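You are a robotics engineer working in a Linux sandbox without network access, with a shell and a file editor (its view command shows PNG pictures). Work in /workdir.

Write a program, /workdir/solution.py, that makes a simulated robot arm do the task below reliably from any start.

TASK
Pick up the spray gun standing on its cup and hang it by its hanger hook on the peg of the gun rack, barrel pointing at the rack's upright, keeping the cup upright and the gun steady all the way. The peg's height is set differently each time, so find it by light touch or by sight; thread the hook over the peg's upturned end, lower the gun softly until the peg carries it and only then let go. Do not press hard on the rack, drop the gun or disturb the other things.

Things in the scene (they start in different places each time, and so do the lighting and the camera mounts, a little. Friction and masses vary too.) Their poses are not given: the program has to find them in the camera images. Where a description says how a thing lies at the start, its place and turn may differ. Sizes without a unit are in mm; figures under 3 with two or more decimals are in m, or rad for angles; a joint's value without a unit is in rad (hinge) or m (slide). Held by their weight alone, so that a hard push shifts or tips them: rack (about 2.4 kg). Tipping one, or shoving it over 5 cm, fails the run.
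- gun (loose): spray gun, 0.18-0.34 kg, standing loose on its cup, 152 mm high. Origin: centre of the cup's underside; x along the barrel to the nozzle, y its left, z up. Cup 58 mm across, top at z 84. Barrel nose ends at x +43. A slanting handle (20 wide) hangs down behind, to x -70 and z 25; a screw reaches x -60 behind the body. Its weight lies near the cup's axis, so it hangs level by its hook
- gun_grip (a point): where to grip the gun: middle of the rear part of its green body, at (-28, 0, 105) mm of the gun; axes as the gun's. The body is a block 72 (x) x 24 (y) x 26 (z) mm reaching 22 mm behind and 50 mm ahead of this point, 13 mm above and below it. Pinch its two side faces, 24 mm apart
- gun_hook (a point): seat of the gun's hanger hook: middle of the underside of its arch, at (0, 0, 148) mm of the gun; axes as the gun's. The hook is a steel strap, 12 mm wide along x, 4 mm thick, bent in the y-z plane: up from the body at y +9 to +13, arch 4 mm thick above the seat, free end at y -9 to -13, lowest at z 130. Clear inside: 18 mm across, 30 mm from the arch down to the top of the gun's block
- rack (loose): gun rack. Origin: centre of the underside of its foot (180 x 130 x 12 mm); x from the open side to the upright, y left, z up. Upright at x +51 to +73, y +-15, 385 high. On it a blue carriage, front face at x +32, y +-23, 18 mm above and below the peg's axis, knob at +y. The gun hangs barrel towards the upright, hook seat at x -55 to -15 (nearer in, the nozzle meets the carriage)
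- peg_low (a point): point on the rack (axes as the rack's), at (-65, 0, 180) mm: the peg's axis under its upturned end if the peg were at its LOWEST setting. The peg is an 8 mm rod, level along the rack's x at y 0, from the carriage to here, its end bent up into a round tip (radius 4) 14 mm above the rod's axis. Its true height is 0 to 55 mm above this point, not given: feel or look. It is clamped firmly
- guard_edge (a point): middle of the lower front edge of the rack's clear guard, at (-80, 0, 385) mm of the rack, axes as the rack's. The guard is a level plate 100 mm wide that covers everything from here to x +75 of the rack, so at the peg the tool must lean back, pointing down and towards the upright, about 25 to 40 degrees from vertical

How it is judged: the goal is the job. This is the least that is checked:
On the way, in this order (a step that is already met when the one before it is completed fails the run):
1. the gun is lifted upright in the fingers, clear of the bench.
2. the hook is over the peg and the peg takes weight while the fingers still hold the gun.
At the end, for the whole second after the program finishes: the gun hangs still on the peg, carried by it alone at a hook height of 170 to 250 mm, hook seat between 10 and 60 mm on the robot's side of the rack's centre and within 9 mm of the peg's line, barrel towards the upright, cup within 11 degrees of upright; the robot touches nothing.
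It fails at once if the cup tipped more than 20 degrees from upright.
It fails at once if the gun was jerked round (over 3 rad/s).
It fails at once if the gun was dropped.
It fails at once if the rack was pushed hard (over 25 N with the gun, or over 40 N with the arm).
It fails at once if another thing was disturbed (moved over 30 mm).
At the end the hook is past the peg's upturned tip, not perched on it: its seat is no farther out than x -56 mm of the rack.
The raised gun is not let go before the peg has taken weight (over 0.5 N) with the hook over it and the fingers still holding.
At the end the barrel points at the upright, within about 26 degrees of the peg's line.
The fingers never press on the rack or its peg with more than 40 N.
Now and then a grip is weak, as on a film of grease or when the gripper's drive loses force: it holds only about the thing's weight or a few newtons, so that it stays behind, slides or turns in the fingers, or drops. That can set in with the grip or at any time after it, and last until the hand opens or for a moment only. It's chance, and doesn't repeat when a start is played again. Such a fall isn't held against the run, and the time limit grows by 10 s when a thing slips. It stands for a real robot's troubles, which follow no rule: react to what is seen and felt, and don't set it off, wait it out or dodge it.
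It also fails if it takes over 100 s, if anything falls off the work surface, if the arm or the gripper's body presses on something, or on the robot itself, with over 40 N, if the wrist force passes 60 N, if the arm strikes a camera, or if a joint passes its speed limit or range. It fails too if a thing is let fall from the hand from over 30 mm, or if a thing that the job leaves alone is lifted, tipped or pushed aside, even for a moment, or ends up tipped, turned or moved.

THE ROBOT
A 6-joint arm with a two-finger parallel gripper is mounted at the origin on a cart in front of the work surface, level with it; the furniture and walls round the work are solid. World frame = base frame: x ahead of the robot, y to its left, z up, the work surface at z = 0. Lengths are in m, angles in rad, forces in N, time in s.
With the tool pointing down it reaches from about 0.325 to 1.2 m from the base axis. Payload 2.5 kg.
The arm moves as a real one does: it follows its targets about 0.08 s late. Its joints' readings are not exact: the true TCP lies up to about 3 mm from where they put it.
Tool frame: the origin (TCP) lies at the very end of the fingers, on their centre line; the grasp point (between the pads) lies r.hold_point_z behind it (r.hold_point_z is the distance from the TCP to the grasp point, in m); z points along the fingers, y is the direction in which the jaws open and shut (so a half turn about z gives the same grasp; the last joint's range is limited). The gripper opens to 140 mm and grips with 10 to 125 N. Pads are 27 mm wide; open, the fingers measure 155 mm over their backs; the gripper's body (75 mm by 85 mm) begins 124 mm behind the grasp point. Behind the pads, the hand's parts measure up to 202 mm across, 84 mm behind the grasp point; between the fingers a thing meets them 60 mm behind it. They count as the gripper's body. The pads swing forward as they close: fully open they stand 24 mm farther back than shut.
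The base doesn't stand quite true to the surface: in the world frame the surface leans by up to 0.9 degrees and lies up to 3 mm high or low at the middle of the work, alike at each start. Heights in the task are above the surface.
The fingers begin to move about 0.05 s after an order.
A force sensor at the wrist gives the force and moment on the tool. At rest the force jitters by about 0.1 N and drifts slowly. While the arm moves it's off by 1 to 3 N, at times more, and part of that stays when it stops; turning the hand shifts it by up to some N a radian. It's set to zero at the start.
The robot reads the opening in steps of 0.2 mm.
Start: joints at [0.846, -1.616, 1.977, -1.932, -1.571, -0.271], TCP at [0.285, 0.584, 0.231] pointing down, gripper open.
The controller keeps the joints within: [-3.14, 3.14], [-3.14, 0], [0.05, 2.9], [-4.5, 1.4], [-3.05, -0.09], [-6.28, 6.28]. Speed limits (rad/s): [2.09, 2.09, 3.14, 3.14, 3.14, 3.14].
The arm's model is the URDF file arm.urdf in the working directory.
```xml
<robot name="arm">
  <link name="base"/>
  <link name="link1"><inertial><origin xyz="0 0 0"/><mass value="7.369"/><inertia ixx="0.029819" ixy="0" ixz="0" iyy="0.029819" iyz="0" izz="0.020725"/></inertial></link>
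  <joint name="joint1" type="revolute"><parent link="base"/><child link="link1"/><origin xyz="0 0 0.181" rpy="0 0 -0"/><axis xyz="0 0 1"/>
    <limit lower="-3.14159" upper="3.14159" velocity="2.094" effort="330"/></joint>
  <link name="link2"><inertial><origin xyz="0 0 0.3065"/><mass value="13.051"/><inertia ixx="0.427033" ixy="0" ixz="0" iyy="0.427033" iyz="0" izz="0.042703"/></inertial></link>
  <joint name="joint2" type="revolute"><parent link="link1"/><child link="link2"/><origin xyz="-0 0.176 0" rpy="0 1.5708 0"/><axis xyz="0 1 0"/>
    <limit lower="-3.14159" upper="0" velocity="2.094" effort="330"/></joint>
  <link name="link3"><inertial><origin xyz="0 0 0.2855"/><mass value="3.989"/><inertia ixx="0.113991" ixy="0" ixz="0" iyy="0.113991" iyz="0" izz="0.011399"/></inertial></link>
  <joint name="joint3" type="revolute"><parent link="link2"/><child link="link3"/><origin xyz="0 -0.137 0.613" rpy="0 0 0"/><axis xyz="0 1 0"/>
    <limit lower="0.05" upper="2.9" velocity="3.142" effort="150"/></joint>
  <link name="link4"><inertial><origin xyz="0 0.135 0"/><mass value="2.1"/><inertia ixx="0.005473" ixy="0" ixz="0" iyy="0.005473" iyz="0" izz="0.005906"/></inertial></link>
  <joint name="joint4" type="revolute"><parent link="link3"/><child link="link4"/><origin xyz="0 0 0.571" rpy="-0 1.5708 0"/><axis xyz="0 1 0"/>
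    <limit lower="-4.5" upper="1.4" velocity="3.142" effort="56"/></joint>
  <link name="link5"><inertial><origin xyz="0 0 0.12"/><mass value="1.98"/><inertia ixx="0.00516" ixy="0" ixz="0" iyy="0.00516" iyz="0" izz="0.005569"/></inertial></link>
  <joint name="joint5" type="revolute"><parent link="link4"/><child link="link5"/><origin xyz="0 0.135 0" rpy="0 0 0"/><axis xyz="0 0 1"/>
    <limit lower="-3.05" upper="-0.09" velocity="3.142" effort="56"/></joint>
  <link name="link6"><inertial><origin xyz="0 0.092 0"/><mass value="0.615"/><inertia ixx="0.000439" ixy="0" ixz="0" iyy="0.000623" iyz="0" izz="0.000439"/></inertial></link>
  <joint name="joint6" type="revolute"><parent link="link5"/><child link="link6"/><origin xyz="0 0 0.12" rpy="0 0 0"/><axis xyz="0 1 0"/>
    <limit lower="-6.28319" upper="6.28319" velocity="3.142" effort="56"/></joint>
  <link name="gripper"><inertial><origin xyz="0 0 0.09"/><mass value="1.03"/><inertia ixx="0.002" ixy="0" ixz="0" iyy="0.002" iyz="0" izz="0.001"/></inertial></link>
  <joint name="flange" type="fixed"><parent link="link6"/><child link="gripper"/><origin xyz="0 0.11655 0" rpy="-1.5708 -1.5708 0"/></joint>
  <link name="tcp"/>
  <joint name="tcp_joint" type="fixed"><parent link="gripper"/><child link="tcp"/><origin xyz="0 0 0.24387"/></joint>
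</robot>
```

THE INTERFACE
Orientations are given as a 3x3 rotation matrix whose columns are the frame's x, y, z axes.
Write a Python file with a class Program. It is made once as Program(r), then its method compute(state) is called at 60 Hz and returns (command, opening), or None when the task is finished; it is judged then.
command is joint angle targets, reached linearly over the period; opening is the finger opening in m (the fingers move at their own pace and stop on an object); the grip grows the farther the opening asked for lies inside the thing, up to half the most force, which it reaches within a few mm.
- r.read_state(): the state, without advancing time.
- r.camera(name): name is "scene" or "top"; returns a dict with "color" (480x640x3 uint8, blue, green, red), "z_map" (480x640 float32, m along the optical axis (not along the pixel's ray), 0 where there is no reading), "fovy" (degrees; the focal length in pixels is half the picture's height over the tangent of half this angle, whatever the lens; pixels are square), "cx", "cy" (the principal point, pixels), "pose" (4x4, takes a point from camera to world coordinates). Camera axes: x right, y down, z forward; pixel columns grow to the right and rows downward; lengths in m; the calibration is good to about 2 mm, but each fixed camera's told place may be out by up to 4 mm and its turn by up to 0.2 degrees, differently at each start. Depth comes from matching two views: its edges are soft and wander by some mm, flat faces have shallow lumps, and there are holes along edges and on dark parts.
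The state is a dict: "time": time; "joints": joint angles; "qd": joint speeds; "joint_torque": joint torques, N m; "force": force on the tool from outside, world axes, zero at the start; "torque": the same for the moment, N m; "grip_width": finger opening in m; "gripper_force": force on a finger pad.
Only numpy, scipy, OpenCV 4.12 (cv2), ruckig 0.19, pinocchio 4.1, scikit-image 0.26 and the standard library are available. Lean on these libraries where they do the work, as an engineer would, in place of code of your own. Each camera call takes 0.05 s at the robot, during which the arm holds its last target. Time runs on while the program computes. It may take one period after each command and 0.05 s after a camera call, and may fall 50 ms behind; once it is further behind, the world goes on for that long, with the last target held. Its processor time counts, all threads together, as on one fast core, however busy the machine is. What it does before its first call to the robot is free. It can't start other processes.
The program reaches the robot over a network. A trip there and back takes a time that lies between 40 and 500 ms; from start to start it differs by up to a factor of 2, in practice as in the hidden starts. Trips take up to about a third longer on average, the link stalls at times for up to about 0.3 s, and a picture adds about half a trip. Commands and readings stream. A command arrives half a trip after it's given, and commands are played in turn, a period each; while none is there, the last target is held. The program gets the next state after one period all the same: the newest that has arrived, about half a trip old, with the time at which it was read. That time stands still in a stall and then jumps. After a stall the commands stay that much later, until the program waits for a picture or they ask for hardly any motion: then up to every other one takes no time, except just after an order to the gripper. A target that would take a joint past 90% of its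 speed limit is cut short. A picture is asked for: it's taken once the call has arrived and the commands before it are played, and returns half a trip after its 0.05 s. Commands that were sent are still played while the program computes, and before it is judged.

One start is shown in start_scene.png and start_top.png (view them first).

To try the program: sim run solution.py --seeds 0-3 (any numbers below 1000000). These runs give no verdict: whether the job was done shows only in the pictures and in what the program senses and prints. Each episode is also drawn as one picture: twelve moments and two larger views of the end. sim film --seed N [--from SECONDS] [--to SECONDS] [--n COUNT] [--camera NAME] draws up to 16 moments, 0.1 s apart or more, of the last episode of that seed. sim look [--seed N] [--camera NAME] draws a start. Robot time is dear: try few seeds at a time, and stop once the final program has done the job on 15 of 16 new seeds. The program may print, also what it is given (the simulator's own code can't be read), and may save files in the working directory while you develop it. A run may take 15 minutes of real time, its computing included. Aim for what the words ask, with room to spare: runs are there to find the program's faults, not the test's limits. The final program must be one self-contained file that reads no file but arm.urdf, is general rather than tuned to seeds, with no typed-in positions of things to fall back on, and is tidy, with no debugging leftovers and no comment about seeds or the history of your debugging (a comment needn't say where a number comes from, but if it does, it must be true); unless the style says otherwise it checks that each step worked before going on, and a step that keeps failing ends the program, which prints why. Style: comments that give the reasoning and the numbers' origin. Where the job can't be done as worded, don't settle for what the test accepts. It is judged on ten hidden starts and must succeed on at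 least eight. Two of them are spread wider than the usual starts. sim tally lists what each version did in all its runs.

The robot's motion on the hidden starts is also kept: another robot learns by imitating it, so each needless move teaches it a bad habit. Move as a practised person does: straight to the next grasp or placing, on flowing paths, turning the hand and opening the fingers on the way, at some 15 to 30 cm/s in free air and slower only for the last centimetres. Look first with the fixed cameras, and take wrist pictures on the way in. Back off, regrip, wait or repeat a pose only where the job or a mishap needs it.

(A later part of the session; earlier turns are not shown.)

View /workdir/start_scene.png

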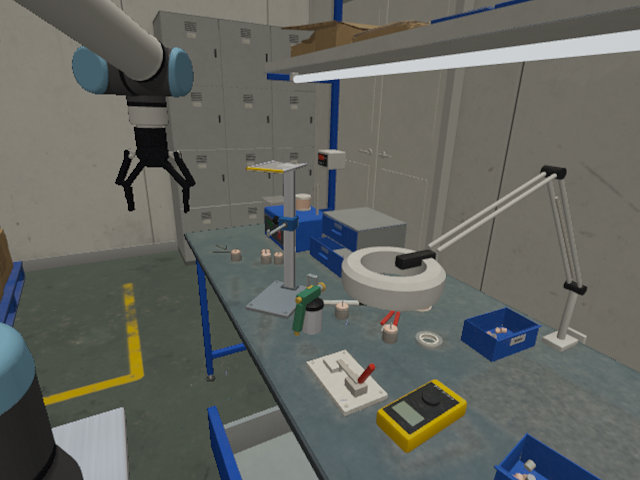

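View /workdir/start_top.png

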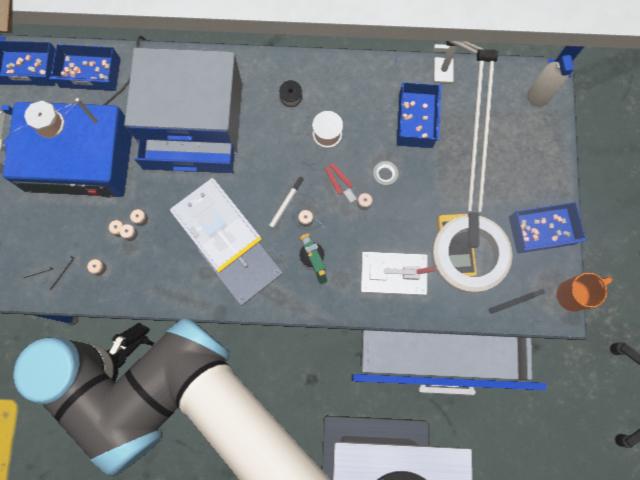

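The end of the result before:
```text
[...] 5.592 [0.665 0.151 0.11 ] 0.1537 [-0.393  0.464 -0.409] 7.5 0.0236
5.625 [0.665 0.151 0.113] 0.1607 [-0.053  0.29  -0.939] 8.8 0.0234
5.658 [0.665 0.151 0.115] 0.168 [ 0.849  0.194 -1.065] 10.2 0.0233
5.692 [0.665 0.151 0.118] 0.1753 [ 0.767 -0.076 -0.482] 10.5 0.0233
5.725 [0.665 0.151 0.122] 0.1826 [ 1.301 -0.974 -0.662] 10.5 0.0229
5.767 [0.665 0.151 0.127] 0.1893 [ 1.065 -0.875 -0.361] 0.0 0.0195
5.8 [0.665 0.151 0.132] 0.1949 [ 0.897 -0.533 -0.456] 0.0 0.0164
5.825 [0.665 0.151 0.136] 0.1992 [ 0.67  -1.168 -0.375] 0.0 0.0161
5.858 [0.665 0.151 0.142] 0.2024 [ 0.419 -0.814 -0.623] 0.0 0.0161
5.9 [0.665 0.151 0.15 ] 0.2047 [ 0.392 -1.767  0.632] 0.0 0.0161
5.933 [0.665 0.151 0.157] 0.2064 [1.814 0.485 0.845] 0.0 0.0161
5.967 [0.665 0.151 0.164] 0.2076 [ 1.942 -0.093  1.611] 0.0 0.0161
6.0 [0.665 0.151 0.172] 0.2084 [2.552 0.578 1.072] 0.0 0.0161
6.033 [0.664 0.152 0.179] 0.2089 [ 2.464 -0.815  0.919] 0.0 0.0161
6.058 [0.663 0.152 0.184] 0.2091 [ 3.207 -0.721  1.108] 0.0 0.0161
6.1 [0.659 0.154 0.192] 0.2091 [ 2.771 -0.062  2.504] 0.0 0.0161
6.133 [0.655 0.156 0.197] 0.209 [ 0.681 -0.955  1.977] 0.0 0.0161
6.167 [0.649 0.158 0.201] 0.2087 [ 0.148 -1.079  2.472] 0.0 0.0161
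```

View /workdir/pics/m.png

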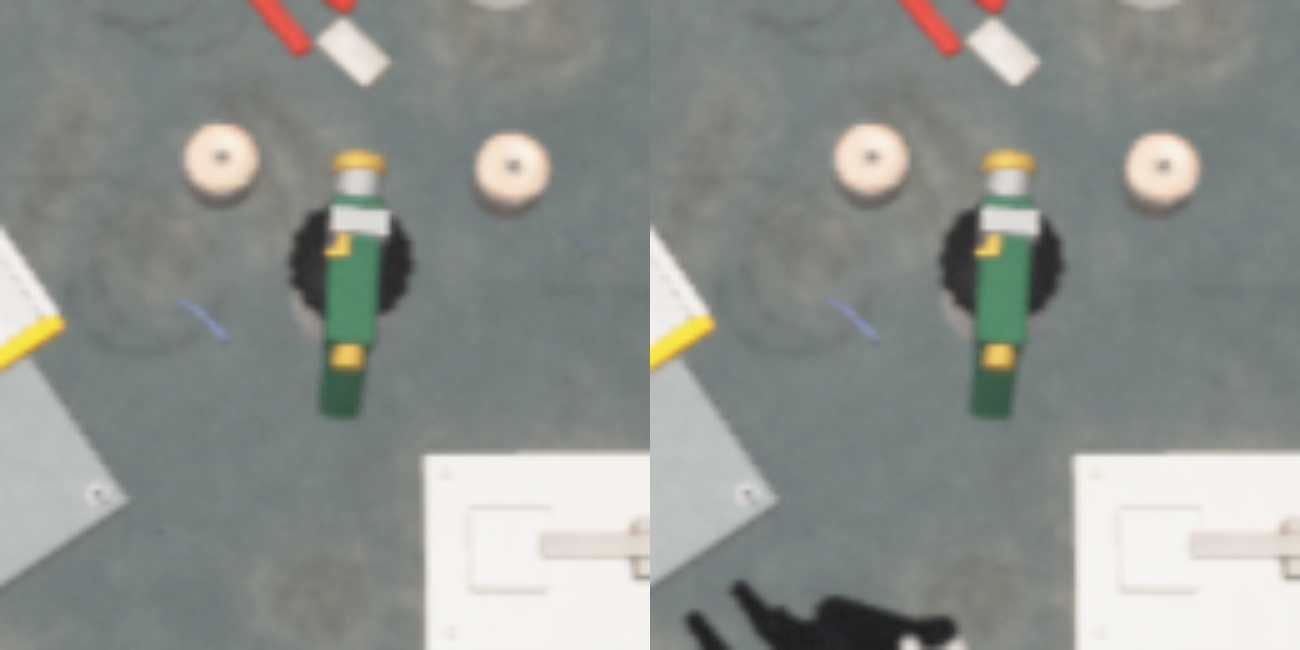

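```bash
cd /workdir; python3 - <<'E'
s=open('solution.py').read()
head=s[:s.index('class Cameras:')]
head=head.replace('from ruckig import InputParameter, Ruckig, Trajectory\n','')
a=head.index('MM = 1e-3');b=head.index('class Failure')
head=head[:a]+'''MM = 1e-3
DT = 1 / 60

# The pads' middle goes 4 mm behind and 5 mm above the task's grip point: on the point itself the
# leaning pads' lower corner (23 mm below their middle) would scrape the cup's lid.
GRIP = np.array([-32, 0, 110]) * MM
SEAT = np.array([0, 0, 148]) * MM
# The tool leans back from the grasp on, since it must at the peg (25 to 40 degrees). The first
# of these that leaves the arm room is taken; a small lean keeps the wrist away from the base.
LEANS = np.radians([28, 34, 40, 25])

# Places of the hook's seat, from the peg's axis at the rack's centre.
LOOK_X = -130 * MM   # the nose (43 ahead of the seat) stays 18 mm short of the peg's tip (-69)
HANG_X = -38 * MM    # middle of the allowed -55 to -15, with a little more room for the fingers
THREAD_Z = 21 * MM   # puts the opening (30 deep) round the tip (-4 to at most +18), 3 to 5 mm spare
REST_Z = 4 * MM      # on top of the 8 mm rod

OPEN = 52 * MM       # 14 mm to spare on each side of the 24 mm body
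SHUT = 16 * MM       # 8 mm inside the body gives the full grip, 61 N on a pad as measured
EMPTY = 19 * MM      # with the gun between them the fingers read 21.7 mm or more
FIRM = 35.0          # N on a pad; a failing drive was seen to leave about 10

# Hand and contact together give by about 4 N/mm (measured on the peg), and an order to stop
# takes effect some 0.4 s late, so touching down at 4 mm/s ends at about 8 N.
CREEP = 4 * MM
TOUCH = 1.3          # N: below the lightest gun's weight, several times the noise of a slow move
BUMP = 4.0           # N sideways: the 2.4 kg rack starts to slide or tip at about 10
TRIES = 4


'''+head[b:]
head=head.replace('''    """A step could not be done; the text says why."""
''','''    """The job cannot go on; the text says why."""


class Mishap(Exception):
    """The gun is not where it should be in the fingers; it has to be picked up afresh."""
''')
head=head.replace('''           box((-20, 20), (-62, 62), (-200, -68))]
''','''           box((-20, 20), (-62, 62), (-200, -68))]
# Balls (x, y, z, radius) round the gun, for planning.
GUN_BALLS = np.array([(0, 0, 25, 33), (0, 0, 65, 33), (30, 0, 105, 15), (0, 0, 138, 16),
                      (-60, 0, 35, 18), (-50, 0, 70, 18)]) * MM
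''')
a=head.index('def spot_gun')
head=head[:a]+'''def spot_gun(top, surface):
    """Rough poses of the standing gun: a green strip at body height, taken either way round."""
    # Closing the mask bridges the hook, which crosses the body in white.
    green = cv2.morphologyEx(top.mask((62, 85), 85).astype(np.uint8), cv2.MORPH_CLOSE, np.ones((9, 9)))
    for u, v in blobs(green, 120):
        seen = top.depth[v, u] > 0
        heights = apply(inv(surface) @ top.pose, top.rays(u, v) * top.depth[v, u, None])[seen, 2]
        middle, axis, length = long_axis(top.on_level(u, v, surface, 115 * MM))
        if len(heights) >= 30 and abs(np.median(heights) - 0.112) < 0.02 and 0.05 < length < 0.12:
            for ahead in (axis, -axis):  # the green ends 22 mm ahead of the cup's axis
                yield upright(surface, *(middle + (length / 2 - 22 * MM) * ahead), np.arctan2(ahead[1], ahead[0]))


'''
body='''class Cameras:
    """Both fixed cameras, brought to agree with each other at the rack, and what they found there."""

    def __init__(self, shots):
        self.top, self.scene = top, scene = [View(shot) for shot in shots]
        # Each camera's told pose is a little out, and its idea of the surface with it. The mean
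        # of the two planes is the better one; each camera is turned and raised to see that.
        planes = [find_surface(top), find_surface(scene)]
        self.surface = surface = plane_frame(np.mean(planes, 0))
        for view, plane in zip((top, scene), planes):
            place = view.pose[:2, 3].copy()
            view.pose = surface @ inv(plane_frame(plane)) @ view.pose
            view.pose[:2, 3] = place

        # From above, the rack's place and turn are the sharpest.
        self.rack = upright(surface, *spot_rack(top, surface))
        self.refit_rack()

        # From the side: the peg's height, and how far this camera disagrees about the rack.
        rough = scene.search(RACK, [self.rack], 6)
        rough_peg = scene.search(PEG, [rough @ pose((0, 0, spot_peg(scene, rough)))], 2, [(UPRIGHT, rough)])
        height = (inv(rough) @ rough_peg)[2, 3]

        def layout(x):
            rack = rough @ pose(x[:3], (0, 0, x[3]))
            peg = rack @ pose((0, 0, height + x[4]))
            return [(scene, RACK, rack, [(UPRIGHT, rack)]), (scene, PEG, peg, [(UPRIGHT, rack)])]

        x, shares = fit_edges(layout, [3 * MM, 3 * MM, 2 * MM, 0.003, 5 * MM], (2.5, 2, 1.5, 1.5))
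        self.height, seen = height + x[4], layout(x)[0][2]
        if min(shares) < 0.35 or not 0.17 < self.height < 0.245:
            raise Failure("the peg is not to be made out from the side")

        # Neither camera is the truer one, so they meet halfway.
        halfway = pose((seen[:3, 3] - self.rack[:3, 3]) * (0.5, 0.5, 0))
        self.rack, top.pose = halfway @ self.rack, halfway @ top.pose
        scene.pose = self.rack @ inv(seen) @ scene.pose
        self.shares, self.skew = shares, halfway[:3, 3] #DEV

    @property
    def peg(self):
        return self.rack @ pose((0, 0, self.height))

    def update(self, shots):
        self.top, self.scene = View(shots[0], self.top.pose), View(shots[1], self.scene.pose)

    def refit_rack(self):
        x, (share,) = fit_edges(lambda x: [(self.top, RACK, self.rack @ flat(x), ())],
                                [0.01, 0.01, 0.1], (4, 3, 2, 1.5))
        if share < 0.45:
            raise Failure("the rack is not to be made out from above")
        self.rack = self.rack @ flat(x)

    def standing_gun(self):
        """Pose of the gun on the surface, from above, or None if it is not seen standing."""
        top, best = self.top, (GOOD_FIT, None)
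        for rough in spot_gun(top, self.surface):
            rough = top.search(GUN, [rough @ flat((0, 0, turn)) for turn in np.linspace(-0.12, 0.12, 5)], 5)
            # The search slides across the picture, off the surface: go back along the sight line.
            u, v = top.project([(0, 0, GRIP[2])], rough)[0].T
            x, y = top.on_level(u, v, self.surface, GRIP[2])[0]
            rough = upright(self.surface, x, y, rotvec_of(inv(self.surface) @ rough)[2])
            x, (share,) = fit_edges(lambda x: [(top, GUN, rough @ flat(x), ())], [5 * MM, 5 * MM, 0.1], (2, 1.5))
            self.shares = self.shares[-1:] + [share] #DEV
            if share > best[0]:
                best = (share, rough @ flat(x))
        return best[1]

    def raised_gun(self, expected, hand):
        """Pose of the gun near `expected`, from both cameras, or None if it is not there."""
        others = [(FINGERS, hand), (RACK + UPRIGHT, self.rack)]
        # Between flat pads the gun can slide and pitch (nose down, by its weight), but hardly
        # roll or swivel.
        pitched = [expected @ pose(GRIP, (0, pitch, 0)) @ pose(-GRIP) for pitch in np.arange(-2, 8) * 0.07]
        side = self.scene.search(GUN, pitched, 8, others) @ pose(GRIP)
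        above = expected @ pose(GRIP, rotvec_of(inv(expected) @ side)) @ pose(-GRIP)
        above = self.top.search(GUN, [above], 8, others) @ pose(GRIP)
        # Each camera gives a sight line to the grip point; start from where they cross.
        lines = [T[:3, 3] - view.pose[:3, 3] for T, view in ((side, self.scene), (above, self.top))]
        lengths = np.linalg.lstsq(np.c_[lines[0], -lines[1]], above[:3, 3] - side[:3, 3], rcond=None)[0]
        rough = pose(lines[0] * lengths[0]) @ side

        def layout(x):
            gun = rough @ pose(x[:3], x[3:]) @ pose(-GRIP)
            return [(self.top, GUN, gun, others), (self.scene, GUN, gun, others)]

        x, shares = fit_edges(layout, [5 * MM] * 3 + [0.002, 0.05, 0.002], (2.5, 2, 1.5, 1.5))
        self.shares, self.layout = shares, layout(x) #DEV
        return layout(x)[0][2] if np.mean(shares) > GOOD_FIT else None

    def obstacles(self, gun, arm_centres):
        """Points on all that stands on or over the surface, but for the gun and the arm."""
        clouds = []
        for view in (self.top, self.scene):
            # Soft depth edges leave points in mid-air; keep only where the depth is smooth.
            smooth = cv2.morphologyEx(view.depth, cv2.MORPH_GRADIENT, np.ones((3, 3))) < 0.02
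            smooth[::2] = smooth[:, ::2] = False
            clouds.append(view.cloud(smooth))
        p = np.vstack(clouds)
        p = p[(apply(inv(self.surface), p)[:, 2] > 0.015) & (p[:, 0] > NEAR) & (np.linalg.norm(p, axis=1) < FAR)]
        on_gun = np.all(abs(apply(inv(gun), p) - (-0.015, 0, 0.08)) < (0.075, 0.045, 0.09), axis=1)
        on_arm = cKDTree(arm_centres).query(p, distance_upper_bound=0.1)[0] < 0.1
        # The peg is too thin for the depth pictures, so the rack is added from its model.
        rack = [apply(frame, shape.points) for shapes, frame in ((RACK + UPRIGHT, self.rack), (PEG, self.peg))
                for shape in shapes]
        return cKDTree(np.vstack([p[~on_gun & ~on_arm], *rack]))


'''
arm=s[s.index('# ---------------------------------------------------------------- arm and paths'):s.index('def timing(')]
arm=arm.replace('''        self.arc = np.r_[0, np.cumsum(np.linalg.norm(np.diff(self.curve(self.marks), axis=0), axis=1))]
''','''        self.arc = np.r_[0, np.cumsum(np.linalg.norm(np.diff(self.curve(self.marks), axis=0), axis=1))]
''').rstrip()+'''

    def timing(self, speed, zones=()):
        """Distance along the path at each period, from rest to rest.

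        `zones` are (from, to, speed) stretches to be taken slowly; negative distances count back
        from the end. Bends and the hand's turning slow it too, to keep the gun steady.
        """
        s, ds = np.linspace(0, self.length, 400, retstep=True)
        points = self.curve(np.interp(s, self.arc, self.marks))
        bend = np.linalg.norm(np.gradient(np.gradient(points, ds, axis=0), ds, axis=0), axis=1)
        v = np.minimum(speed, np.sqrt(ACCELERATION / (bend + 1e-6)))
        turning = np.linalg.norm(self.rotvec) * np.gradient(self.turned(s), ds)
        v = np.minimum(v, TURN_RATE / (turning + 1e-6))
        for low, high, slow in zones:
            low, high = (d + self.length * (d < 0) for d in (low, high))
            v = np.where((s >= low) & (s <= high), np.minimum(v, slow), v)
        v[[0, -1]] = 0
        # At each place, the most speed that can be gained since, and shed before, every limit.
        v = np.sqrt((v ** 2 + 2 * ACCELERATION * abs(s[:, None] - s)).min(1))
        times = np.r_[0, np.cumsum(2 * ds / (v[1:] + v[:-1]))]
        distances = np.interp(np.arange(-8 * DT, times[-1] + 9 * DT, DT), times, s)
        return np.convolve(distances, np.ones(8) / 8, "valid")[2:]  # a running mean limits the jerk


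'''
arm=arm.replace('''    def at(self, distance):
        k = np.clip((distance / self.length - self.turn[0]) / (self.turn[1] - self.turn[0]), 0, 1)
        T = self.start @ pose(rotvec=self.rotvec * k * k * (3 - 2 * k))
''','''    def turned(self, distance):
        """Share of the hand's turn that is done; `turn` gives the part of the path it takes up."""
        k = np.clip((distance / self.length - self.turn[0]) / (self.turn[1] - self.turn[0]), 0, 1)
        return k * k * (3 - 2 * k)

    def at(self, distance):
        T = self.start @ pose(rotvec=self.rotvec * self.turned(distance))
''')
prog='''# ---------------------------------------------------------------- the job

class Program:
    """The job is written as generators: each `yield` sends self.q and self.opening for one period."""

    def __init__(self, r):
        self.r = r
        self.arm = Arm()
        self.states = deque(maxlen=12)
        self.steps = self.run()
        self.q = self.opening = None      # the present targets
        self.cameras = self.obstacles = None
        self.stand = None                 # the gun's pose where it was picked up
        self.in_hand = None               # the gun's pose in the tool's frame

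    def compute(self, state):
        if self.q is None:
            self.q, self.opening = np.array(state["joints"]), state["grip_width"]
        if not self.states or state["time"] > self.state["time"]:  # a stalled link repeats its state
            self.states.append(state)
        try:
            next(self.steps)
        except StopIteration:
            return None
        except Failure as why:
            print("Stopped:", why)
            return None
        return self.q, self.opening

    # ---- senses

    @property
    def state(self):
        return self.states[-1]

    @property
    def hand(self):
        """Where the hand has been sent."""
        return self.arm.hand(self.q)

    def force(self, count=4):
        return np.mean([s["force"] for s in list(self.states)[-count:]], 0)

    def is_empty(self):
        return self.state["grip_width"] < EMPTY

    def is_weak(self):
        return all(s["gripper_force"] < FIRM for s in list(self.states)[-3:])

    def seat(self, q):
        """The hook's seat, from the peg's axis, with the arm at these joint angles."""
        return apply(inv(self.cameras.peg) @ self.arm.hand(q) @ self.in_hand, SEAT)

    def hand_for(self, x, z):
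        """The hand pose that puts the hook's seat here on the peg's line, gun level."""
        return self.cameras.peg @ pose(np.array([x, 0, z]) - SEAT) @ inv(self.in_hand)

    def shots(self):
        return [self.r.camera("top"), self.r.camera("scene")]

    # ---- moves

    def wait(self, seconds):
        for _ in range(round(seconds / DT)):
            yield

    def wait_until(self, done, patience=1.5):
        """The patience covers the slowest trip on the link together with a stall."""
        for _ in range(round(patience / DT)):
            if done():
                return
            yield

    def settle(self):
        """Wait until the readings have caught up with the last target (to about 0.1 mm)."""
        yield from self.wait_until(lambda: abs(self.state["joints"] - self.q).max() < 3e-4, 1.0)
        yield from self.wait(4 * DT)

    def look(self):
        yield from self.wait(0.1)  # the arm trails its targets by 0.08 s
        self.cameras.update(self.shots())

    def send(self, hand):
        q = self.arm.joints(hand, self.q)
        if q is None:
            raise Failure("the path leaves the arm's reach")
        # Near the base a slow hand can need a fast joint: stay under 70% of the lowest limit.
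        for self.q in np.linspace(self.q, q, int(abs(q - self.q).max() / (1.45 * DT)) + 2)[1:]:
            yield

    def follow(self, path, speed, zones=(), opening=None, stop=lambda: False):
        """Move along the path, working the fingers meanwhile. True if `stop` cut it short."""
        distances, first, at, step = path.timing(speed, zones), self.opening, 0, 0
        for i, distance in enumerate(distances):
            if stop():
                while (step := step - 2 * ACCELERATION * DT ** 2) > 0:
                    at = min(at + step, path.length)
                    yield from self.send(path.at(at))
                return True
            if opening is not None:
                self.opening = first + (opening - first) * min(1, 2 * (i + 1) / len(distances))
            at, step = distance, distance - at
            yield from self.send(path.at(at))
        return False

    def jaws(self, opening, speed):
        while self.opening != opening:
            self.opening = float(np.clip(opening, self.opening - speed * DT, self.opening + speed * DT))
            yield

    # ---- planning

    def room(self, hands, loaded=False):
        """Gap between arm (and gun) and obstacles at each hand pose in turn; -1 if out of reach."""
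        q, centres = self.q, []
        radii = np.r_[self.arm.radii, GUN_BALLS[:, 3]] if loaded else self.arm.radii
        for hand in hands:
            q = self.arm.joints(hand, q)
            if q is None:
                return np.full(len(hands), -1.0)
            balls = [self.arm.centres(q)] + [apply(hand @ self.in_hand, GUN_BALLS[:, :3])] * 1 if loaded else None
            centres.append(np.vstack(balls) if loaded else self.arm.centres(q))
        return np.minimum((self.obstacles.query(centres, distance_upper_bound=0.1)[0] - radii).min(1), ROOM)

    def route(self, leave, arrive, end, turn, loaded=False):
        """The shortest path by way of `leave` and `arrive` that keeps clear of things.

        The rack is what stands in the way, so the choice is of one corner, out in front of it.
        """
        start = self.hand
        a, b = [start[:3, 3], *leave][-1], [*arrive, end[:3, 3]][0]
        corners = [a + share * (b - a) - out * self.cameras.rack[:3, 0]
                   for out in (0.04, 0.08, 0.12, 0.17, 0.22) for share in (0.35, 0.6, 0.85)]
        paths = [Path(start, [*leave, *corner, *arrive], end, turn) for corner in [[]] + [[c] for c in corners]]
        best_cost, best, least = np.inf, None, -1
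        for path in sorted(paths, key=lambda p: p.length):
            if path.length > best_cost:
                break
            gaps = self.room([path.at(d) for d in np.linspace(0, path.length, 22)], loaded)
            # Room that the ends themselves lack cannot be asked of the way between them.
            wanted = ROOM if loaded is None else min(gaps[0], gaps[-1])
            cost = path.length + 10 * (wanted - gaps.min()) + 10 * (gaps.min() == -1)
            if cost < best_cost:
                best_cost, best, least = cost, path, gaps.min()
        self.note("route", best.length, least) #DEV
        if least < -0.015:  # the balls are about this much larger than the parts
            raise Failure("there is no free way for the arm")
        return best

    def choose_grasp(self):
        grasps = []
        for lean in LEANS:
            pair = [self.stand @ pose(GRIP, (0, np.pi - lean, 0)) @ pose((0, 0, self.r.hold_point_z), (0, 0, half))
                    for half in (0, np.pi)]
            grasp = min(pair, key=lambda T: np.linalg.norm(rotvec_of(inv(self.hand) @ T)))
            grasps.append((min(self.room([grasp])[0], 0.02), grasp))
        self.note("grasps", [g[0] for g in grasps]) #DEV
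        return max(grasps, key=lambda g: g[0])[1]

    # ---- steps

    def run(self):
        self.cameras = Cameras(self.shots())
        self.note("rack", self.cameras.peg[:3, 3], self.cameras.shares, self.cameras.skew * 1e3) #DEV
        for _ in range(TRIES):
            try:
                yield from self.find_gun()
                yield from self.pick()
                yield from self.carry()
                yield from self.hang()
                print("The gun hangs on the peg.")
                return
            except Mishap as what:
                print("Mishap:", what)
                yield from self.recover()
        raise Failure(f"no lasting grip on the gun in {TRIES} tries")

    def find_gun(self):
        gun = self.cameras.standing_gun()
        if gun is None and self.stand is not None:
            # After a mishap the hand may hide it: look again from in front of the rack or, if
            # the hand is there already, from over the gun's old place.
            places = [self.hand_for(LOOK_X, THREAD_Z + 0.04), pose((0, 0, 0.12)) @ self.stand @ inv(self.in_hand)]
            end = max(places, key=lambda T: np.linalg.norm(T[:3, 3] - self.hand[:3, 3]))
            yield from self.follow(self.route([], [], end, (0, 1)), TRAVEL)
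            yield from self.look()
            gun = self.cameras.standing_gun()
        if gun is None:
            raise Failure("the gun is not to be seen standing on its cup")
        self.stand = gun
        self.note("gun", gun[:3, 3], self.cameras.shares) #DEV
        if self.obstacles is None:
            self.obstacles = self.cameras.obstacles(gun, self.arm.centres(self.q))

    def pick(self):
        grasp = self.choose_grasp()
        self.in_hand = inv(grasp) @ self.stand
        # Come down from above and a little behind, so that the fingers pass either side of the body.
        height = min(0.09, np.linalg.norm(grasp[:3, 3] - self.hand[:3, 3]) / 2)
        arrive = [grasp[:3, 3] + self.stand[:3, :3] @ (-0.3 * h, 0, h) for h in (height, height / 4)]
        path = self.route([], arrive, grasp, (0, 0.8))
        self.note("approach") #DEV
        # Fast moves upset the force reading by up to 4 N; 15 N is a real collision.
        rest = self.force()
        if (yield from self.follow(path, TRAVEL, [(-0.02, 1, 0.07)], OPEN,
                                   lambda: np.linalg.norm(self.force() - rest) > 15)):
            raise Mishap("the hand met something on its way to the gun")
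        # Closing gently: one pad meets the gun first and shoves it to the middle.
        self.note("close") #DEV
        yield from self.jaws(SHUT, 0.06)
        yield from self.wait_until(lambda: self.state["gripper_force"] > FIRM or self.is_empty())
        if self.is_empty() or self.state["gripper_force"] < FIRM or self.state["grip_width"] > 28 * MM:
            raise Mishap("the fingers did not close firmly on the gun's body")

    def carry(self):
        end = self.hand_for(LOOK_X, THREAD_Z)
        lift = self.hand[:3, 3] + (0, 0, max(end[2, 3] - self.hand[2, 3], 0.07))  # over small things
        path = self.route([lift], [], end, (0.15, 1), loaded=True)
        self.note("carry") #DEV
        if (yield from self.follow(path, CARRY, [(0, 0.01, 0.05)], stop=self.is_weak)):
            raise Mishap("the grip gave way while carrying")

    def sight(self):
        """Measure the gun in the fingers, in front of the peg.

        Gun and peg are seen by the same cameras a few centimetres apart, so the errors of the
        cameras and of the arm, which exceed the hook's play, drop out.
        """
        for _ in range(2):
            self.note("look") #DEV
            yield from self.look()
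            expected = self.hand @ self.in_hand
            gun = self.cameras.raised_gun(expected, self.hand)
            if gun is None:
                raise Mishap("the gun is not to be seen in the fingers")
            self.in_hand = inv(self.hand) @ gun
            moved = pose(-GRIP) @ inv(expected) @ gun @ pose(GRIP)
            self.note("seen", moved[:3, 3] * 1e3, np.degrees(rotvec_of(moved)), self.cameras.shares) #DEV
            pads = apply(inv(self.in_hand), (0, 0, -self.r.hold_point_z))
            lean = np.arccos(-self.in_hand[2, 2])
            if np.linalg.norm((pads - GRIP)[::2]) > 0.016 or not 22 < np.degrees(lean) < 45:
                raise Mishap("the gun has slipped far in the fingers")
            if np.linalg.norm(rotvec_of(moved)) < np.radians(3) and abs(moved[2, 3]) < 8 * MM:
                return
            # More than the errors of measuring: it has slipped. Level it and see if it stays so.
            yield from self.follow(Path(self.hand, [], self.hand_for(LOOK_X, THREAD_Z)), 0.05)
        raise Mishap("the gun keeps slipping in the fingers")

    def thread(self):
        """Pass the hook over the tip and lower it. True once the peg carries the gun."""
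        yield from self.wait(2 * DT)
        rest = self.force(2)

        def load():
            return self.force() - rest

        def bumped():
            return np.linalg.norm(load()[:2]) > BUMP or load()[2] < -BUMP or load()[2] > 3 * BUMP

        def past_tip():  # the strap is 12 mm wide and the tip's far side is at -61
            return self.seat(self.state["joints"])[0] > -52 * MM

        def carried():
            return load()[2] > TOUCH and abs(self.seat(self.state["joints"])[0] - HANG_X) < 2 * MM

        def failing():  # once the tip is at the hook, the peg is the nearest safe place
            return self.is_weak() and self.seat(self.q)[0] < -80 * MM

        # Line up before the nose reaches the tip, go in level, and curve down once past the tip.
        corners = [self.hand_for(x, z)[:3, 3] for x, z in (
            (LOOK_X + 0.008, THREAD_Z), (-0.1, THREAD_Z), (-0.06, THREAD_Z), (HANG_X, THREAD_Z), (HANG_X, 0.012))]
        depth = 5 * MM  # how far below the peg's expected top to feel for it
        path = Path(self.hand, corners, self.hand_for(HANG_X, REST_Z - depth), (0, 0.2))
        # The tip is in the hook from 65 to 35 mm before the end: slow enough there for a knock to
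        # be stopped before it moves the rack far.
        zones = [(-0.07, -0.035, 0.03), (-depth - 2.5 * MM, 1, CREEP)]
        self.note("thread") #DEV
        yield from self.follow(path, 0.06, zones, stop=lambda: bumped() or carried() or failing())
        self.note("touch", self.seat(self.state["joints"]) * 1e3, self.seat(self.q) * 1e3, load()) #DEV
        knocked = not past_tip()
        yield from self.settle()
        if not knocked and not carried() and self.seat(self.q)[2] > REST_Z - depth + MM:
            # A blip in the force, not the peg: feel on.
            path = Path(self.hand, [], self.hand_for(HANG_X, REST_Z - depth))
            yield from self.follow(path, CREEP, stop=lambda: bumped() or carried())
            yield from self.settle()
        self.note("load", load()) #DEV
        return not knocked and (carried() or self.is_empty())

    def unthread(self):
        """Back out the way the gun went in."""
        x = self.seat(self.q)[0]
        corners = [self.hand_for(x - back, THREAD_Z)[:3, 3] for back in (0, 0.01)] if x > -52 * MM else []
        rest = self.force()
        path = Path(self.hand, corners, self.hand_for(LOOK_X, THREAD_Z))
        if (yield from self.follow(path, 0.04, stop=lambda: (self.force() - rest) @ self.cameras.rack[:3, 0] > 12)):
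            raise Failure("the hook is caught on the peg")

    def hang(self):
        for attempt in range(TRIES):
            yield from self.sight()
            if attempt:
                self.cameras.refit_rack()  # a knock may have shifted it
            if (yield from self.thread()):
                break
            print("The hook did not come to rest on the peg.")
            yield from self.unthread()
            if self.is_weak():
                raise Mishap("the grip gave way at the rack")
        else:
            raise Failure(f"the hook missed the peg {TRIES} times")

        yield from self.let_go()
        gun = self.cameras.raised_gun(self.cameras.peg @ pose((HANG_X, 0, REST_Z) - SEAT), self.hand)
        if gun is None:
            raise Mishap("the gun is not to be seen on the peg")
        x, y, z = apply(inv(self.cameras.peg) @ gun, SEAT)
        self.note("hang", np.array([x, y, z]) * 1e3, np.degrees(rotvec_of(inv(self.cameras.peg) @ gun)), self.cameras.shares) #DEV
        if not (-56 * MM < x < -10 * MM and abs(y) < 9 * MM and abs(z - REST_Z) < 6 * MM):
            raise Failure("the gun hangs, but not on its hook's seat within the peg's straight part")

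    def let_go(self):
        """Open, draw back along the fingers until the cameras see the whole gun, and look."""
        self.note("open") #DEV
        yield from self.jaws(32 * MM, 0.04)  # slowly, so that the gun settles without swinging
        path = Path(self.hand, [], self.hand @ pose((0, 0, -0.09)))
        self.note("retreat") #DEV
        yield from self.follow(path, 0.15, [(0, 0.01, 0.05)], OPEN)
        yield from self.look()

    def recover(self):
        """Stand the gun back in its place if it is still held; opening the hand renews the grip."""
        if self.opening == SHUT and not self.is_empty():
            yield from self.set_down()
        yield from self.let_go()

    def set_down(self):
        end = pose((0, 0, -4 * MM)) @ self.stand @ inv(self.in_hand)
        away = self.hand[:3, 3] - end[:3, 3]
        if np.linalg.norm(away) < 6 * MM:
            return
        # The gun may hang as much as 25 mm lower in the fingers than it did, so that stretch is felt.
        over = pose((0, 0, min(0.03, away[2]))) @ end
        if np.linalg.norm(self.hand[:3, 3] - over[:3, 3]) > 2 * MM:
            top = end[:3, 3] + (0, 0, away[2])
            far = np.linalg.norm(away[:2]) > 0.05
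            path = self.route([], [top], over, (0, 0.8), loaded=True) if far else Path(self.hand, [top], over)
            yield from self.follow(path, CARRY, stop=self.is_empty)
        yield from self.settle()
        rest = self.force()
        self.note("set down", rest) #DEV
        yield from self.follow(Path(self.hand, [], end), 0.012,
                               stop=lambda: self.is_empty() or (self.force() - rest)[2] > 2.5)

    def note(self, *a): #DEV
        pass #DEV
'''
prog=prog.replace('''            balls = [self.arm.centres(q)] + [apply(hand @ self.in_hand, GUN_BALLS[:, :3])] * 1 if loaded else None
            centres.append(np.vstack(balls) if loaded else self.arm.centres(q))
''','''            gun = [apply(hand @ self.in_hand, GUN_BALLS[:, :3])] if loaded else []
            centres.append(np.vstack([self.arm.centres(q), *gun]))
''').replace("wanted = ROOM if loaded is None else min(gaps[0], gaps[-1])","wanted = min(gaps[0], gaps[-1])")
head=head.replace('TRIES = 4\n','''TRIES = 4

TRAVEL, CARRY = 0.28, 0.22   # m/s in free air, empty and with the gun
ACCELERATION = 0.7           # m/s^2, along the path and in bends
TURN_RATE = 0.9              # rad/s; the gun may take 3
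ROOM = 0.03                  # wanted between the arm and things
NEAR, FAR = 0.33, 1.2        # the arm's reach: things beyond it do not matter
GOOD_FIT = 0.55              # share of the gun's edges found; true fits give 0.7 to 0.9
''')
open('work.py','w').write(head+body+arm+prog)
E
sed -i "s/solution.py/work.py/" off.py insp.py go.sh; sed -i 's/a\[0\]==.look.: raise Failure(..)/a[0]=="look": raise Failure("")/' off.py; OMP_NUM_THREADS=1 python3 off.py
```

```text
rack [0.618 0.362 0.233] [0.756 0.688] [-0.586 -2.533  0.   ] | gun [0.686 0.148 0.003] [0.307 0.832] | grasps [0.02 0.02 0.02 0.02] | route 0.6376270909345314 0.03 | approach | 0.21 close | route 0.262178312328215 0.021755834732933584 | carry | look | Stopped: 
    0 5.583333333333333 [-0.02  -2.007  1.977 -2.94  -1.681 -0.525] [ 0.846 -1.544  2.497 -1.932 -1.322  0.165] [0.451 0.461 0.384 0.551 0.456 0.881]
rack [0.544 0.33  0.21 ] [0.737 0.725] [ 1.17  -3.603  0.   ] | gun [0.662 0.21  0.001] [0.359 0.795] | grasps [0.019 0.02  0.02  0.013] | route 0.6632591586449851 0.026454546054813323 | approach | 0.26 close | route 0.27986389711601184 0.02237496351861211 | carry | look | Stopped: 
    1 5.733333333333333 [-0.212 -2.323  1.977 -3.117 -1.576 -0.693] [ 0.846 -1.555  2.694 -1.932 -1.172 -0.211] [0.783 0.795 0.509 0.769 0.411 0.731]
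rack [0.548 0.457 0.193] [0.708 0.649] [-3.135  0.478 -0.   ] | gun [ 0.52   0.215 -0.002] [0.364 0.842] | grasps [0.02 0.02 0.02 0.02] | route 0.4818606947011368 0.03 | approach | 0.2 close | route 0.22407822850285494 0.023343314368250746 | carry | look | Stopped: 
    2 5.166666666666667 [ 0.208 -1.934  1.977 -2.896 -1.812 -0.293] [ 0.846 -1.616  2.609 -1.932 -1.571  0.448] [0.622 0.398 0.468 0.531 0.356 0.688]
rack [0.593 0.402 0.212] [0.637 0.653] [-3.463 -0.419  0.   ] | gun [ 0.501  0.224 -0.006] [0.427 0.874] | grasps [0.02 0.02 0.02 0.02] | route 0.47620810321177715 0.03 | approach | 0.18 close | route 0.16473327722106898 0.02334331436825062 | carry | look | Stopped: 
    3 4.666666666666667 [ 0.093 -2.044  1.977 -2.903 -1.661 -0.299] [ 0.846 -1.616  2.678 -1.932 -1.469  0.106] [0.731 0.463 0.538 0.631 0.316 0.58 ]
rack [0.534 0.438 0.228] [0.736 0.762] [ 0.028 -0.439  0.   ] | gun [ 0.557  0.295 -0.003] [0.45 0.9 ] | grasps [0.02 0.02 0.02 0.02] | route 0.4739721307999776 0.03 | approach | 0.2 close | route 0.20183366938566072 0.02074370654655658 | carry | look | Stopped: 
    4 4.633333333333334 [ 0.02  -2.057  1.977 -2.85  -1.571 -0.535] [ 0.846 -1.616  2.556 -1.932 -1.319 -0.271] [0.696 0.477 0.551 0.646 0.312 0.366]
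rack [0.543 0.434 0.177] [0.769 0.748] [-0.4    1.683  0.   ] | gun [ 0.622  0.287 -0.004] [0.45  0.836] | grasps [0.02 0.02 0.02 0.02] | route 0.5206529593296731 0.028988886318630024 | approach | 0.22 close | route 0.2580553989273882 0.02334331436825078 | carry | look | Stopped: 
    5 5.25 [ 0.233 -1.932  1.977 -2.948 -1.682 -0.305] [ 0.846 -1.547  2.588 -1.932 -1.565  0.177] [0.429 0.467 0.463 0.617 0.219 0.474]
rack [0.543 0.425 0.216] [0.686 0.647] [-0.681 -2.542  0.   ] | gun [0.466 0.156 0.001] [0.438 0.863] | grasps [ 0.02  0.02 -1.    0.02] | route 0.5279850346758082 0.03 | approach | 0.16 close | route 0.23510704750085085 0.02334331436825076 | carry | look | Stopped: 
    6 5.066666666666666 [-0.25  -2.332  1.977 -2.68  -1.591 -0.439] [ 0.846 -1.616  2.77  -1.932 -1.359 -0.114] [1.064 0.537 0.571 0.692 0.475 0.879]
rack [0.544 0.467 0.221] [0.687 0.686] [ 2.348 -0.647  0.   ] | gun [ 0.553  0.306 -0.002] [0.375 0.892] | grasps [0.02 0.02 0.02 0.02] | route 0.44113432861804225 0.03 | approach | 0.16 close | route 0.1692559317744463 0.02259522933313283 | carry | look | Stopped: 
    7 4.516666666666667 [ 0.17  -1.988  1.977 -2.938 -1.594 -0.524] [ 0.846 -1.616  2.55  -1.932 -1.326 -0.031] [0.566 0.522 0.516 0.765 0.461 0.912]
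rack [0.543 0.357 0.198] [0.763 0.685] [ 0.112  0.204 -0.   ] | gun [0.683 0.106 0.   ] [0.385 0.786] | grasps [0.02 0.02 0.02 0.02] | route 0.6785195826251454 0.03 | approach | 0.19 close | route 0.33754989007146086 0.023343314368250774 | carry | look | Stopped: 
    8 6.0 [-0.104 -2.183  1.977 -2.951 -1.651 -0.55 ] [ 0.846 -1.561  2.634 -1.932 -1.313  0.094] [0.481 0.499 0.411 0.516 0.404 0.799]
rack [0.537 0.472 0.195] [0.819 0.719] [-4.176 -1.733 -0.   ] | gun [ 0.542  0.189 -0.001] [0.414 0.804] | grasps [0.02 0.02 0.02 0.02] | route 0.5353364486580343 0.03 | approach | 0.16 close | route 0.23929705990401737 0.023343314368250767 | carry | look | Stopped: 
    9 5.066666666666666 [-0.192 -2.085  1.977 -2.803 -1.572 -0.549] [ 0.846 -1.616  2.651 -1.932 -1.31  -0.271] [0.785 0.456 0.525 0.601 0.341 0.607]
rack [0.549 0.443 0.214] [0.703 0.73 ] [-0.504  0.122  0.   ] | gun [0.661 0.154 0.003] [0.414 0.732] | grasps [0.02 0.02 0.02 0.02] | route 0.6193133893183645 0.03 | approach | 0.17 close | route 0.3597279658482885 0.023343314368250753 | carry | look | Stopped: 
    10 5.916666666666667 [-0.135 -2.031  1.977 -2.911 -1.577 -0.339] [ 0.846 -1.611  2.559 -1.932 -1.415 -0.16 ] [0.553 0.451 0.393 0.591 0.234 0.444]
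rack [0.542 0.461 0.228] [0.644 0.72 ] [ 0.549  1.    -0.   ] | gun [ 0.5    0.281 -0.004] [0.369 0.888] | grasps [0.02 0.02 0.02 0.02] | route 0.4308732138503051 0.03 | approach | 0.17 close | route 0.19639255809737785 0.02334331436825078 | carry | look | Stopped: 
    11 4.633333333333334 [ 0.193 -1.983  1.977 -2.915 -1.63  -0.299] [ 0.846 -1.616  2.638 -1.932 -1.551  0.052] [0.645 0.441 0.558 0.678 0.253 0.456]
rack [0.578 0.404 0.235] [0.676 0.42 ] [-0.653 -0.223  0.   ] | gun [ 0.611  0.181 -0.   ] [0.399 0.816] | grasps [0.02 0.02 0.02 0.02] | route 0.5554499219584454 0.03 | approach | 0.17 close | route 0.26297259295090836 0.021997652502316174 | carry | look | Stopped: 
    12 5.516666666666667 [ 0.114 -2.001  1.977 -2.927 -1.799 -0.303] [ 0.846 -1.616  2.506 -1.932 -1.495  0.41 ] [0.56  0.426 0.393 0.545 0.404 0.764]
rack [0.579 0.413 0.216] [0.683 0.773] [-2.818 -2.321  0.   ] | gun [0.609 0.179 0.005] [0.356 0.731] | grasps [0.02 0.02 0.02 0.02] | route 0.5912473178590265 0.03 | approach | 0.17 close | route 0.275519059775561 0.022476391635844417 | carry | look | Stopped: 
    13 5.45 [-0.312 -1.98   1.977 -2.639 -1.571 -1.042] [ 0.846 -1.616  2.525 -1.932 -1.148 -0.069] [0.795 0.393 0.429 0.493 0.52  1.109]
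rack [0.547 0.468 0.228] [0.776 0.733] [-1.121 -2.601 -0.   ] | gun [0.572 0.231 0.   ] [0.37  0.755] | grasps [0.02 0.02 0.02 0.02] | route 0.5227027673733405 0.03 | approach | 0.17 close | route 0.2747815229186667 0.023233437860085436 | carry | look | Stopped: 
    14 5.2 [-0.149 -1.987  1.977 -2.778 -1.579 -0.701] [ 0.846 -1.616  2.568 -1.932 -1.251 -0.015] [0.745 0.398 0.499 0.584 0.367 0.723]
rack [0.552 0.447 0.178] [0.803 0.713] [-2.021 -1.302  0.   ] | gun [ 0.501  0.176 -0.003] [0.436 0.829] | grasps [0.02 0.02 0.02 0.02] | route 0.5118552357224612 0.03 | approach | 0.16 close | route 0.2212535133322302 0.023343314368250746 | carry | look | Stopped: 
    15 5.183333333333334 [ 0.053 -2.065  1.977 -2.883 -1.734 -0.297] [ 0.846 -1.616  2.688 -1.932 -1.461  0.272] [0.771 0.452 0.505 0.595 0.378 0.713]
```

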